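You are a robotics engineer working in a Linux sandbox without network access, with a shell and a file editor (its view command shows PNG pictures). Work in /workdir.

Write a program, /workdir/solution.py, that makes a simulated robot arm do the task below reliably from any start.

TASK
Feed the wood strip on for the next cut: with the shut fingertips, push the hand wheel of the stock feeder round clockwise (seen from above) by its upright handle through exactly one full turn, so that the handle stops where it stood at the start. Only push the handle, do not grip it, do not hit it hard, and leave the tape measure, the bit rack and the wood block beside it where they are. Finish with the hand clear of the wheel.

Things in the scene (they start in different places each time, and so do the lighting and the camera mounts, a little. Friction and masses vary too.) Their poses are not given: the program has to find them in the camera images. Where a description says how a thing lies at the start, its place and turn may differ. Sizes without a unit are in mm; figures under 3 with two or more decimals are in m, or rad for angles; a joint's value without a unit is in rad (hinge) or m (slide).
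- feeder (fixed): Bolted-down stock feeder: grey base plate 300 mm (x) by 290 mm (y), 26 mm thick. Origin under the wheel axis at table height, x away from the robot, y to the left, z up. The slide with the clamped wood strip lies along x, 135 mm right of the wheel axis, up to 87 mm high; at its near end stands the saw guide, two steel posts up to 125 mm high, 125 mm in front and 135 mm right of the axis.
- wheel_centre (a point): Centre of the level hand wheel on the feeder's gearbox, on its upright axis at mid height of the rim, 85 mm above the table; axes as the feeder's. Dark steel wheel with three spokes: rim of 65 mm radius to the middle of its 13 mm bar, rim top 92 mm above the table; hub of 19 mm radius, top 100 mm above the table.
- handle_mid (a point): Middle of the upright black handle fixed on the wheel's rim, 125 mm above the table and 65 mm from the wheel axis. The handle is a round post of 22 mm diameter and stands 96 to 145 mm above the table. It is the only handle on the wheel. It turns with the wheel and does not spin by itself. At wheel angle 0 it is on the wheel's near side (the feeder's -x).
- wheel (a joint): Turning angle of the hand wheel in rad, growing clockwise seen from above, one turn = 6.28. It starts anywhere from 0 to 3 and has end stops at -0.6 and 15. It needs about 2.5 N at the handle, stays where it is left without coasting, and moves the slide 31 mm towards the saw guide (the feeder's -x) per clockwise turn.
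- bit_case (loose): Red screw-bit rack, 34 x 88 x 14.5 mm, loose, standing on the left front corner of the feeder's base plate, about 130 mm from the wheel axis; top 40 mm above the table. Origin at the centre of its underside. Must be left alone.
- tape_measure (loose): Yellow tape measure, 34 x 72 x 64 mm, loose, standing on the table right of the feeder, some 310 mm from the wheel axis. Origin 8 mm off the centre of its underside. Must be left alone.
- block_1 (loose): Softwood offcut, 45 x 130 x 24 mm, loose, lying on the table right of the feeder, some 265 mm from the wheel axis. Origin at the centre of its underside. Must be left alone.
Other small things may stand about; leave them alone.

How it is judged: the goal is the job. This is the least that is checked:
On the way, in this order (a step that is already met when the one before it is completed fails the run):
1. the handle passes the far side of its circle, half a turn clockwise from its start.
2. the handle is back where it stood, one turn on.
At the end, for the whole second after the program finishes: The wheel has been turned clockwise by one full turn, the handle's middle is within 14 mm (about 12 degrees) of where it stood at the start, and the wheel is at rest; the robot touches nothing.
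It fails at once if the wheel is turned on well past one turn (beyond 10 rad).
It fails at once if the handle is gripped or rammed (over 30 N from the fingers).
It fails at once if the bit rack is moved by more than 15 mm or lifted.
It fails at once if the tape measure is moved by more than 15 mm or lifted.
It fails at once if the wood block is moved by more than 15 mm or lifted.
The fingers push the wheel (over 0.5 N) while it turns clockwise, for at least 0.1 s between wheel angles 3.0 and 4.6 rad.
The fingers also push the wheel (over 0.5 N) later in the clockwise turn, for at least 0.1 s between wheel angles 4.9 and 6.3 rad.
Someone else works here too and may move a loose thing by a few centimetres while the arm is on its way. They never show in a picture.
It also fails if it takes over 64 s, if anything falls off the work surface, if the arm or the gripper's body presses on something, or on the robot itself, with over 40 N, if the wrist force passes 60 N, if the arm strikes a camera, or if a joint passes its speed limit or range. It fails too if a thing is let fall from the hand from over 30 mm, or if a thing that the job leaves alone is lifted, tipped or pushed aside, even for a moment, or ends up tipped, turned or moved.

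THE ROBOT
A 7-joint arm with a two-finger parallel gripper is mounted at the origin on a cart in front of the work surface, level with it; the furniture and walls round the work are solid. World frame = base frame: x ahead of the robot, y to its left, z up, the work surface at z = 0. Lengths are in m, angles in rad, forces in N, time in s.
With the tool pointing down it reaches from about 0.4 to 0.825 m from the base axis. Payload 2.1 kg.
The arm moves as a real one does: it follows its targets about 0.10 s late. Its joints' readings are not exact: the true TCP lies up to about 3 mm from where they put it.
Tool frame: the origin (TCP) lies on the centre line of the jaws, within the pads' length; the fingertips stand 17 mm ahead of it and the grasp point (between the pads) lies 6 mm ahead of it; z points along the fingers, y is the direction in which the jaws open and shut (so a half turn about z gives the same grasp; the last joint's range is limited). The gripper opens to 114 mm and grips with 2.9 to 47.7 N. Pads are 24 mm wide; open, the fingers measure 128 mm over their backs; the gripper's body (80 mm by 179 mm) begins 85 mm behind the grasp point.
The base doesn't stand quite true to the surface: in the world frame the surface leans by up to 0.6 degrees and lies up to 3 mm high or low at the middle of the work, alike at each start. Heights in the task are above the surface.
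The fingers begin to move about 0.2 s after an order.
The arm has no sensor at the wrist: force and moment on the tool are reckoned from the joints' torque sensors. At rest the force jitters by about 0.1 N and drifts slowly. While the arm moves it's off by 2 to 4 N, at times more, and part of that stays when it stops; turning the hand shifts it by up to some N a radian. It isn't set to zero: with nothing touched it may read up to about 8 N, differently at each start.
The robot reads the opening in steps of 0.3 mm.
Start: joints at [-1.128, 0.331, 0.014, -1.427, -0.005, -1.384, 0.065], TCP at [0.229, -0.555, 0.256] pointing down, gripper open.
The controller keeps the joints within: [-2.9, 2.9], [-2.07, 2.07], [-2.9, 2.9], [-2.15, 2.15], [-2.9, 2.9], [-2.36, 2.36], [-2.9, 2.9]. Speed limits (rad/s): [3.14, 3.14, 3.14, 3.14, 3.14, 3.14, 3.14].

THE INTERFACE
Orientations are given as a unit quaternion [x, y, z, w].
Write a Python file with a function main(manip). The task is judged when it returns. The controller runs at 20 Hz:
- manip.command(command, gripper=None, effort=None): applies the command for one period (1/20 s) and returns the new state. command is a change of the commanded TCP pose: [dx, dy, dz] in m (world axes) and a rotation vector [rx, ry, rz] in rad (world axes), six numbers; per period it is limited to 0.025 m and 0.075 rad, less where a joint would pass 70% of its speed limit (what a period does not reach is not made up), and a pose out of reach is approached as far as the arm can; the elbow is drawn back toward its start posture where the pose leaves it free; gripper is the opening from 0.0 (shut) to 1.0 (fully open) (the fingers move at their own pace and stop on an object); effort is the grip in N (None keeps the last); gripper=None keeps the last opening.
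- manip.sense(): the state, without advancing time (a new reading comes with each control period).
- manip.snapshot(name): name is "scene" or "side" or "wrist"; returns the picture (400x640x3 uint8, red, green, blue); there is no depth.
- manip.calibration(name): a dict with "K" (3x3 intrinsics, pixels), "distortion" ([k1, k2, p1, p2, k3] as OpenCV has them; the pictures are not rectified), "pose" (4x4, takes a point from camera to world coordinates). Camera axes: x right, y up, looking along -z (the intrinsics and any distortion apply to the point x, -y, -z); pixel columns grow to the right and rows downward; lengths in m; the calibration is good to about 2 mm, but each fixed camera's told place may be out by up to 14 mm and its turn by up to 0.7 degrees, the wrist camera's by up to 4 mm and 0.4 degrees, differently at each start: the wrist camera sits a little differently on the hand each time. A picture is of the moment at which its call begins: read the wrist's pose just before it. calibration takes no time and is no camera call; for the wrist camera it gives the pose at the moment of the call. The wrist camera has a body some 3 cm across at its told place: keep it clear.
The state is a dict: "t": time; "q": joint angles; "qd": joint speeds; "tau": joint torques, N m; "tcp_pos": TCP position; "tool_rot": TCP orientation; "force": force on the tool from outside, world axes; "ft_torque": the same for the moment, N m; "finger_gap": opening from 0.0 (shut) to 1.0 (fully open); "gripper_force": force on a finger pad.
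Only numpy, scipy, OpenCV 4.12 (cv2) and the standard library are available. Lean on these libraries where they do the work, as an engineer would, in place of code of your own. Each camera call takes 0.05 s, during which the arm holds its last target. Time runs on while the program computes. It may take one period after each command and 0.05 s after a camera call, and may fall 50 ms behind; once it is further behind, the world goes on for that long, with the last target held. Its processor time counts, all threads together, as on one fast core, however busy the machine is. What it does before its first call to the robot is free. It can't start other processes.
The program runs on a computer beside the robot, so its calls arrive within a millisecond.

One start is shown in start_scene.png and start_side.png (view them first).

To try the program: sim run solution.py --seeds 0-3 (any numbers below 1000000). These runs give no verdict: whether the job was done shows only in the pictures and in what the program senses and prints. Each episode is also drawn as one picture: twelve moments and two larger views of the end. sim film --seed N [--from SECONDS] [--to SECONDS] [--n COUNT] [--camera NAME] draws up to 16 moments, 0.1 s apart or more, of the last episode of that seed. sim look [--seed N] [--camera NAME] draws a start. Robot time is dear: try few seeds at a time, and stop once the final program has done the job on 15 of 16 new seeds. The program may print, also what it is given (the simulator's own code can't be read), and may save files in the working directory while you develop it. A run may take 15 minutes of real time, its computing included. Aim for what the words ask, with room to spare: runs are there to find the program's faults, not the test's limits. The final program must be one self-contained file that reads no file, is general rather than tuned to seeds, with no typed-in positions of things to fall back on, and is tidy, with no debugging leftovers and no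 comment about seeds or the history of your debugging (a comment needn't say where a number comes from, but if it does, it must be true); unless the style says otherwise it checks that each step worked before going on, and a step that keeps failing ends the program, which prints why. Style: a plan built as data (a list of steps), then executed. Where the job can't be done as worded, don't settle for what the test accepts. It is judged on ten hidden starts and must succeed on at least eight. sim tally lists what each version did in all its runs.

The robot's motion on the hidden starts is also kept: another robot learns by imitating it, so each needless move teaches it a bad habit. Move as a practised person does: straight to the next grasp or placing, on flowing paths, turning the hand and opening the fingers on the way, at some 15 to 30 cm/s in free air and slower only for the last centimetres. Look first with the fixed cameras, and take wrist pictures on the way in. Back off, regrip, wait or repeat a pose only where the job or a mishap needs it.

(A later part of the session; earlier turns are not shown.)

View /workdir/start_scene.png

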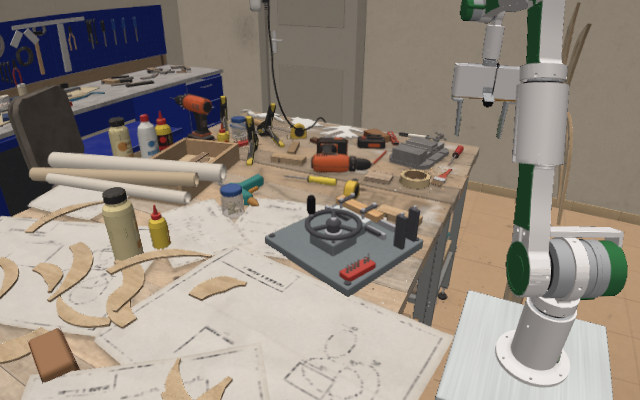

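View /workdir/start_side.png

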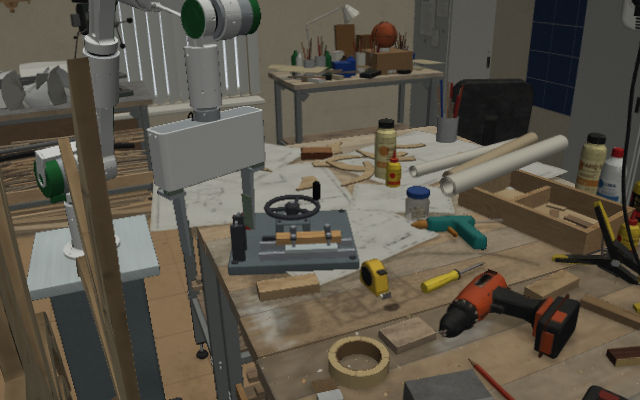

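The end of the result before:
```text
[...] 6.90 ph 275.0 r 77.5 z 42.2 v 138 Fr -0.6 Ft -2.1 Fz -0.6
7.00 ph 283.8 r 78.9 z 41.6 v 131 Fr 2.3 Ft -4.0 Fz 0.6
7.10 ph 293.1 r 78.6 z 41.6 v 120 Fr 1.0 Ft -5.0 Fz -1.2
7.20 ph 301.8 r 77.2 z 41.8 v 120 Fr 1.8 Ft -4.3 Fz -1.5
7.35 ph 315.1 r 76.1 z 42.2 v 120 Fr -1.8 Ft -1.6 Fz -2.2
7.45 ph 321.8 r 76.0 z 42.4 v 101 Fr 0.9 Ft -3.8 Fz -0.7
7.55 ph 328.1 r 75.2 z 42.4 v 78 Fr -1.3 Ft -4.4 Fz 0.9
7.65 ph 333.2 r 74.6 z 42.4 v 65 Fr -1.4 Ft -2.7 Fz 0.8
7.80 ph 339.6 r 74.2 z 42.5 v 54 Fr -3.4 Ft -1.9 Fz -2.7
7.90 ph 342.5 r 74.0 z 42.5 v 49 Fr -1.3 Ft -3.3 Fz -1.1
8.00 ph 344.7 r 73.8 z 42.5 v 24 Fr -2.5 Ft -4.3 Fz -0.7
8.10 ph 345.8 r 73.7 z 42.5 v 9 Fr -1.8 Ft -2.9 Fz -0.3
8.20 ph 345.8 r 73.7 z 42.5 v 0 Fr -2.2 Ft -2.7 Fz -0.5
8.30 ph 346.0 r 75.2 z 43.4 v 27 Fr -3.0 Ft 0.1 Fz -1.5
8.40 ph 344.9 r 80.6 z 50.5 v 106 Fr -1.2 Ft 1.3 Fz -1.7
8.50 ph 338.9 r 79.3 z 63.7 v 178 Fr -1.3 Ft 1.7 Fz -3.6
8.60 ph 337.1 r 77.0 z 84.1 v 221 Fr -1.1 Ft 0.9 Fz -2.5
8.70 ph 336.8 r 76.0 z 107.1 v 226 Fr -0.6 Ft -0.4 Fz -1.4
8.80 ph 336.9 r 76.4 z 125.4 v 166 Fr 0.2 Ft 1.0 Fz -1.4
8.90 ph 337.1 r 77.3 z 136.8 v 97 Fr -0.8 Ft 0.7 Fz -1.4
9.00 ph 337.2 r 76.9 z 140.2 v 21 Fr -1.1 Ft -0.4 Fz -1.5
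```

```bash
cd /workdir; cat > k.py <<'E'
import pickle,glob,numpy as np,cv2
np.set_printoptions(precision=2,suppress=True,linewidth=160)
import sys
fs=sorted(glob.glob('d/r_*.pkl'))[-int(sys.argv[1]):]
img=np.full((330*len(fs),1500,3),255,'u1')
for n,f in enumerate(fs):
    D=pickle.load(open(f,'rb'));c,a=D['notes'][1];L=D['log']
    t=np.array([s['t'] for _,s in L]);P=np.array([s['tcp_pos'] for _,s in L]);F=np.array([s['force'] for _,s in L])
    C=np.cumsum([x[:3] for x,_ in L],0)+[.229,-.555,.256]
    tt=np.c_[t-.05,t].ravel();CC=np.stack([np.r_[C[:1],C[:-1]],C],1).reshape(-1,3)
    Rf=np.array([np.interp(t-.095,tt,x) for x in CC.T]).T;E=(P-Rf)*1e3
    m=(P[:,2]-c[2]<.05);i0=m.argmax();m&=np.cumsum(np.diff(m.astype(int),prepend=0)==1)==1
    print('free err',E[i0-25:i0:5,:2].T.ravel(),E[-1])
    from scipy.ndimage import gaussian_filter1d as g
    V=np.gradient(P,t,axis=0)
    A=np.c_[g(E,1,axis=0)[m,:2],V[m,:2]*10,np.ones(m.sum())];x,res,*_=np.linalg.lstsq(A,g(F,1,axis=0)[m,:2],rcond=None);print(x.T,np.sqrt(res/m.sum()))
    p=P-c;ph=np.unwrap(a-np.arctan2(p[:,1],p[:,0])[m]);ph-=round(ph[0]/6.283)*6.283;u=p[m,:2]/np.hypot(*p[m,:2].T)[:,None];tn=np.c_[u[:,1],-u[:,0]]
    X=100+np.degrees(ph)*3.6;y0=165+330*n
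    for v in(-10,-5,0,5,10):cv2.line(img,(0,y0-v*12),(1500,y0-v*12),(200,200,200),1)
    for v in range(0,361,45):cv2.line(img,(int(100+v*3.6),y0-150),(int(100+v*3.6),y0+150),(200,200,200),1)
    Fm=g(F,.7,axis=0)[m,:2]-F[i0-6:i0+2,:2].mean(0)
    for y,col in(((E[m,:2]*u).sum(1),(255,0,0)),((E[m,:2]*tn).sum(1),(0,160,0)),((Fm*u).sum(1),(0,0,255)),(np.hypot(*p[m,:2].T)*1e3-75,(0,0,0))):
        cv2.polylines(img,[np.c_[X,y0-y*12].astype('i4')],False,col,2)
cv2.imwrite('t.png',img)
E
python3 k.py 4
```

View /workdir/t.png

```text
free err [ 1.89  1.8  -1.09 -0.35  1.15  2.48  2.56 -1.17  3.69  3.2 ] [ 0.42  0.91 -0.65]
[[ 1.13 -0.27 -1.94  1.81  5.6 ]
 [-0.07  0.35 -0.73 -3.7  -0.9 ]] [1.04 1.56]
free err [ 2.24  0.96 -4.07  0.32  1.06  2.43  3.21 -1.96  3.2   3.32] [ 0.33 -0.31 -1.27]
[[ 0.89  0.2  -3.42  2.75 -1.71]
 [ 0.16  0.25 -0.34 -1.13  2.59]] [1.29 0.76]
free err [ 1.95  1.77 -0.21 -0.5   1.27  2.39  2.52 -1.22  3.52  3.15] [ 0.52  1.97 -1.04]
[[ 0.99 -0.02 -3.35  1.16  6.23]
 [ 0.31  0.19  0.04 -3.08 -0.86]] [1.06 1.04]
free err [ 2.24  0.92 -3.54  0.5   1.08  2.43  3.18 -0.44  3.77  3.4 ] [ 0.75  2.89 -1.  ]
[[ 0.08  0.33 -3.87 -1.52 -3.38]
 [-0.29  0.42 -0.41 -3.47  1.44]] [1.32 0.79]
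```

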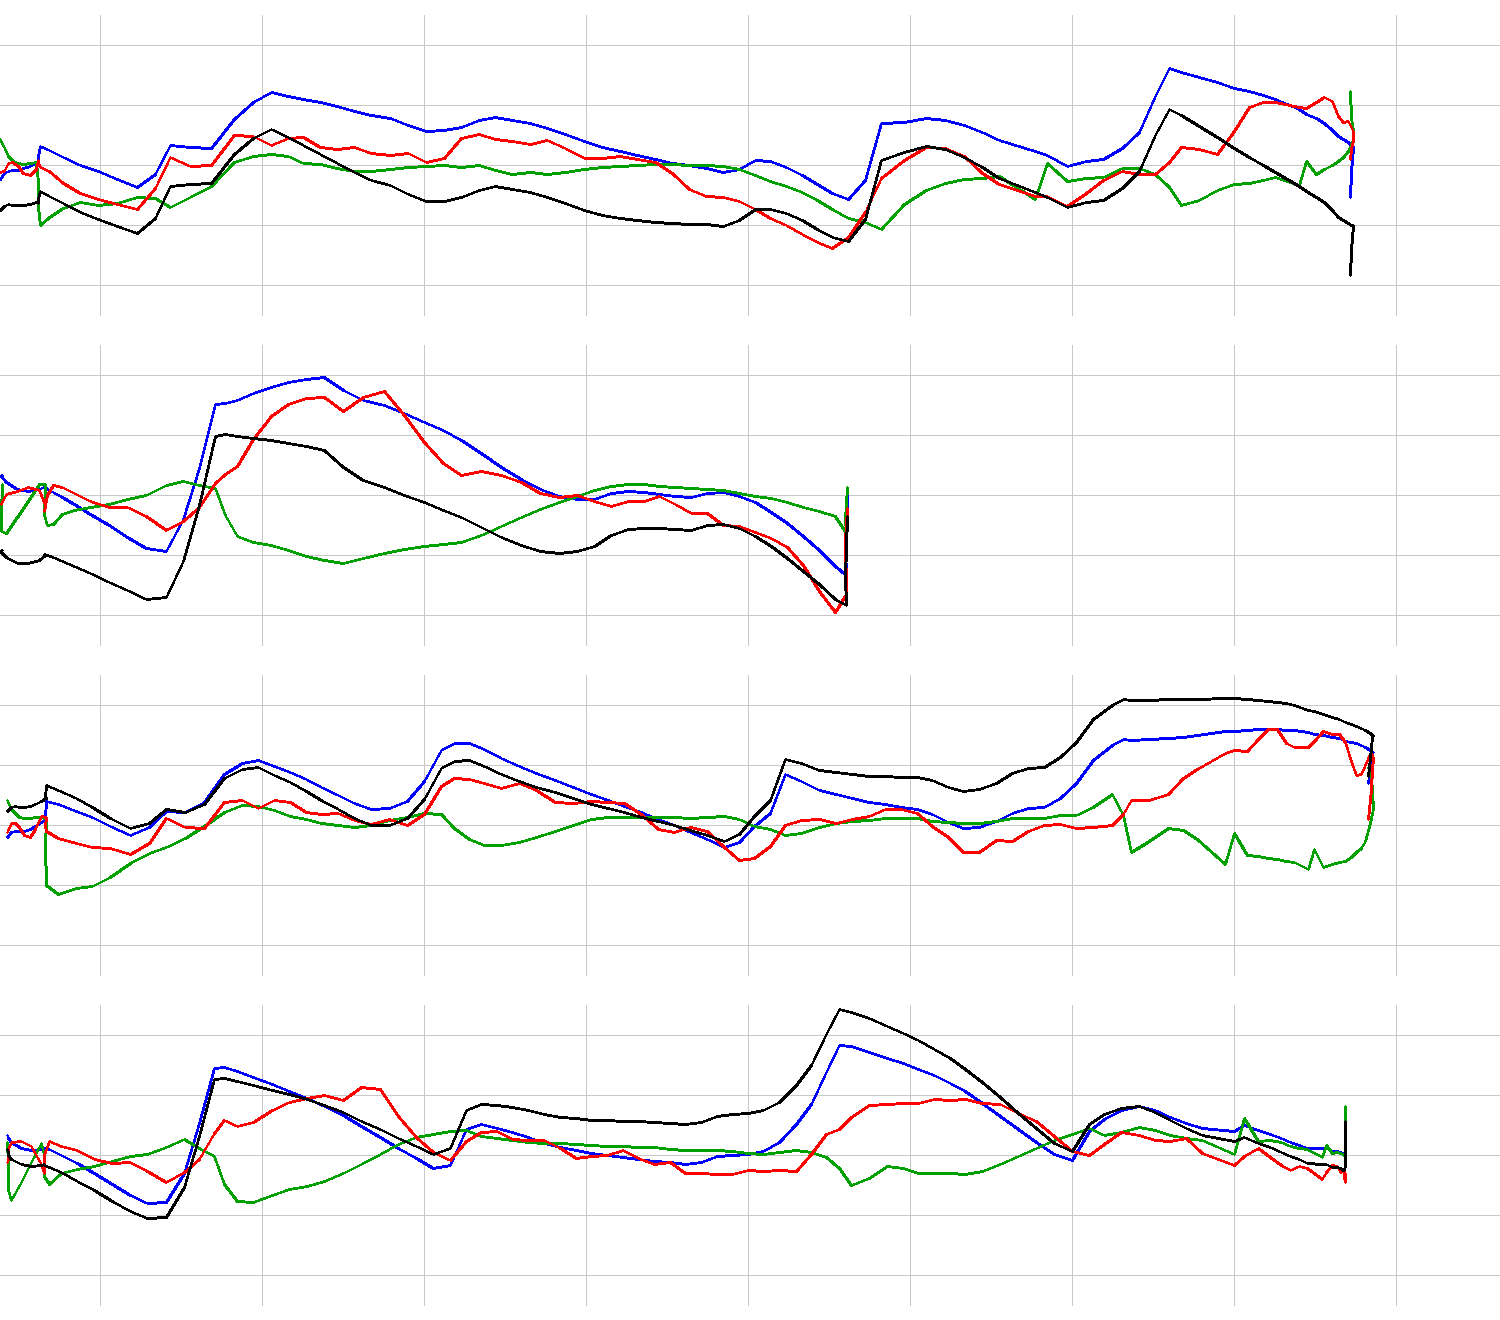

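```bash
cd /workdir; cat > m2.py <<'E'
import numpy as np,itertools,sys
def sim(r0,amp,phase,ell,mu,a0,ex,ey,Fw,ks,trace=False,hx=.0105,hy=.008,v=.12):
    N=len(mu);dt=4e-4;R=.065;K=np.stack([1000*ks,380*ks],1);M=np.array([3.,1.6]);B=2*.55*np.sqrt(K*M)
    cy,sy=np.cos(a0),np.sin(a0);rc=.0015
    def ref(s):
        ph=a0+.42-s;r=r0+amp*np.cos(4*(a0-ph+.27-phase))+ell*np.cos(2*ph)
        return np.stack([r*np.cos(ph)+ex,r*np.sin(ph)+ey],1)
    x=ref(0.);xd=x*0;th=a0.copy();w=th*0;ft=th*0;s=0;Fm=th*0;lm=th*0+9;vm=th*0;p0=x.copy();T=[];t=0
    while s<2*np.pi+.15:
        t+=dt;s+=dt*min(v,.04+max(0,t-.3)*.6)/.073;p=ref(s);pd=(p-p0)/dt;p0=p
        u=np.stack([np.cos(th),np.sin(th)],1);tc=np.stack([u[:,1],-u[:,0]],1);d=R*u-x
        lx=d[:,0]*cy+d[:,1]*sy;ly=-d[:,0]*sy+d[:,1]*cy
        qx=lx-np.clip(lx,-hx+rc,hx-rc);qy=ly-np.clip(ly,-hy+rc,hy-rc);q=np.hypot(qx,qy)+1e-9
        n=np.stack([qx*cy-qy*sy,qx*sy+qy*cy],1)/q[:,None];pen=.011+rc-q
        cp=R*u-.011*n;vh=w[:,None]*np.stack([cp[:,1],-cp[:,0]],1);rel=xd-vh;tt=np.stack([-n[:,1],n[:,0]],1)
        fn=np.where(pen>0,np.maximum(3e4*pen+60*(rel*n).sum(1),0),0);vt=(rel*tt).sum(1)
        ft=np.clip(ft+2e4*vt*dt,-mu*fn,mu*fn);f=fn[:,None]*n+np.clip(ft+30*vt,-mu*fn,mu*fn)[:,None]*tt
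        xd+=dt*(K*(p-x)+B*(pd-xd)-f)/M;x+=dt*xd
        tau=f[:,0]*cp[:,1]-f[:,1]*cp[:,0];I=.002;w+=dt*(tau-.02*w)/I;w=np.sign(w)*np.maximum(abs(w)-dt*Fw*R/I,0);th-=dt*w
        Fm=np.maximum(Fm,np.hypot(*f.T));r=np.hypot(*x.T);lead=(np.arctan2(x[:,1],x[:,0])-th+np.pi)%(2*np.pi)-np.pi;lm=np.minimum(lm,lead);vm=np.maximum(vm,abs((xd*x).sum(1)/r))
        if trace:T.append(np.c_[np.degrees(a0-th-lead),r*1e3])
    return Fm,lm,vm,np.array(T)
if __name__=='__main__':
  if sys.argv[1]=='t':
    import cv2
    mu=np.tile([.5,.8,1.1],2);a0=np.repeat(np.radians([164.6,74.8]),3);o=mu*0
    Fm,lm,vm,T=sim(.076+o,o,o,o,mu,a0,o,o,2.3+o,1+o,True);print(Fm,np.degrees(lm),vm)
    img=np.full((660,1500,3),255,'u1')
    for i in range(6):
        y0=165+330*(i//3)
        for v in(-10,-5,0,5,10):cv2.line(img,(0,y0-v*12),(1500,y0-v*12),(200,200,200),1)
        for v in range(0,361,45):cv2.line(img,(int(100+v*3.6),y0-150),(int(100+v*3.6),y0+150),(200,200,200),1)
        cv2.polylines(img,[np.c_[100+T[::20,i,0]*3.6,y0-(T[::20,i,1]-75)*12].astype('i4')],False,[(255,0,0),(0,160,0),(0,0,255)][i%3],2)
    cv2.imwrite('t.png',img)
  else:
    C=eval(sys.argv[1]);n=120;g=np.random.default_rng(0)
    E=[g.uniform(.5,1.3,n),g.uniform(-.5,3.6,n),g.normal(0,.0013,n),g.normal(0,.0013,n),g.uniform(1.8,3.2,n),g.uniform(.8,1.25,n)]
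    P=np.repeat(np.array(C,float)*[1e-3,1e-3,np.pi/180,1e-3],n,0).T
    Fm,lm,vm,_=[z.reshape(len(C),-1) if z.size else z for z in sim(*P,*[np.tile(e,len(C)) for e in E])]
    for c,F,l,v in zip(C,Fm,lm,vm):print(c,'slip %d near %d F50 %.1f F95 %.1f Fmax %.1f vr %.2f'%((l<-.2).sum(),(l<.08).sum(),np.median(F),np.percentile(F,95),F.max(),np.median(v)))
E
python3 m2.py t &
python3 m2.py "[(r,0,0,e) for r in (68,70,72,74,76) for e in (0,2)]" > o1 &
python3 m2.py "[(r,3,p,0) for r in (70,73) for p in (-45,-30,-15,0,15,30)]" > o2 &
python3 m2.py "[(r,6,p,0) for r in (70,73) for p in (-45,-30,-15,0,15,30)]" > o3 ; wait; cat o1 o2 o3
```

View /workdir/t.png

```text
[5.04002483 4.88065055 4.88065055 5.12700559 5.12700559 6.24835473] [ 5.48788287  8.30284569  9.44670179 11.34954185 12.53088425 13.10204693] [0.02382195 0.03001997 0.04454282 0.02333513 0.03292843 0.06067261]
(68, 0, 0, 0) slip 97 near 108 F50 23.1 F95 29.9 Fmax 32.0 vr 0.17
(68, 0, 0, 2) slip 91 near 102 F50 24.8 F95 31.5 Fmax 32.7 vr 0.16
(70, 0, 0, 0) slip 69 near 87 F50 24.0 F95 31.5 Fmax 32.7 vr 0.17
(70, 0, 0, 2) slip 58 near 77 F50 24.3 F95 33.6 Fmax 35.4 vr 0.14
(72, 0, 0, 0) slip 30 near 48 F50 21.3 F95 33.0 Fmax 35.7 vr 0.12
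(72, 0, 0, 2) slip 29 near 43 F50 20.2 F95 31.9 Fmax 37.4 vr 0.12
(74, 0, 0, 0) slip 7 near 9 F50 8.4 F95 27.3 Fmax 33.7 vr 0.09
(74, 0, 0, 2) slip 10 near 18 F50 9.6 F95 28.2 Fmax 35.3 vr 0.10
(76, 0, 0, 0) slip 4 near 15 F50 6.1 F95 16.6 Fmax 27.2 vr 0.07
(76, 0, 0, 2) slip 5 near 18 F50 6.2 F95 16.7 Fmax 33.3 vr 0.07
(70, 3, -45, 0) slip 76 near 84 F50 24.1 F95 33.9 Fmax 35.9 vr 0.16
(70, 3, -30, 0) slip 75 near 88 F50 23.7 F95 32.6 Fmax 36.7 vr 0.18
(70, 3, -15, 0) slip 42 near 56 F50 20.8 F95 31.6 Fmax 33.9 vr 0.12
(70, 3, 0, 0) slip 23 near 30 F50 14.1 F95 31.7 Fmax 34.7 vr 0.11
(70, 3, 15, 0) slip 32 near 43 F50 16.3 F95 31.1 Fmax 36.5 vr 0.12
(70, 3, 30, 0) slip 60 near 67 F50 22.9 F95 33.1 Fmax 37.1 vr 0.13
(73, 3, -45, 0) slip 28 near 39 F50 13.9 F95 30.3 Fmax 37.5 vr 0.12
(73, 3, -30, 0) slip 23 near 25 F50 9.4 F95 29.4 Fmax 34.4 vr 0.10
(73, 3, -15, 0) slip 5 near 7 F50 6.3 F95 23.1 Fmax 30.6 vr 0.09
(73, 3, 0, 0) slip 2 near 3 F50 5.8 F95 13.6 Fmax 29.7 vr 0.08
(73, 3, 15, 0) slip 4 near 10 F50 6.2 F95 21.8 Fmax 31.9 vr 0.07
(73, 3, 30, 0) slip 12 near 22 F50 9.1 F95 28.6 Fmax 32.3 vr 0.08
(70, 6, -45, 0) slip 59 near 63 F50 21.7 F95 35.1 Fmax 39.3 vr 0.13
(70, 6, -30, 0) slip 77 near 84 F50 25.7 F95 35.9 Fmax 38.8 vr 0.19
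(70, 6, -15, 0) slip 53 near 65 F50 23.3 F95 36.2 Fmax 41.0 vr 0.13
(70, 6, 0, 0) slip 32 near 46 F50 11.0 F95 36.8 Fmax 41.3 vr 0.11
(70, 6, 15, 0) slip 6 near 11 F50 7.7 F95 26.4 Fmax 34.3 vr 0.10
(70, 6, 30, 0) slip 26 near 35 F50 11.6 F95 29.9 Fmax 32.6 vr 0.10
(73, 6, -45, 0) slip 24 near 53 F50 13.1 F95 30.8 Fmax 38.3 vr 0.11
(73, 6, -30, 0) slip 29 near 43 F50 12.7 F95 32.3 Fmax 39.1 vr 0.12
(73, 6, -15, 0) slip 13 near 15 F50 8.7 F95 33.6 Fmax 38.2 vr 0.10
(73, 6, 0, 0) slip 7 near 14 F50 7.3 F95 11.9 Fmax 29.6 vr 0.08
(73, 6, 15, 0) slip 4 near 34 F50 8.1 F95 17.3 Fmax 22.7 vr 0.06
(73, 6, 30, 0) slip 6 near 47 F50 10.8 F95 24.2 Fmax 32.2 vr 0.07
```

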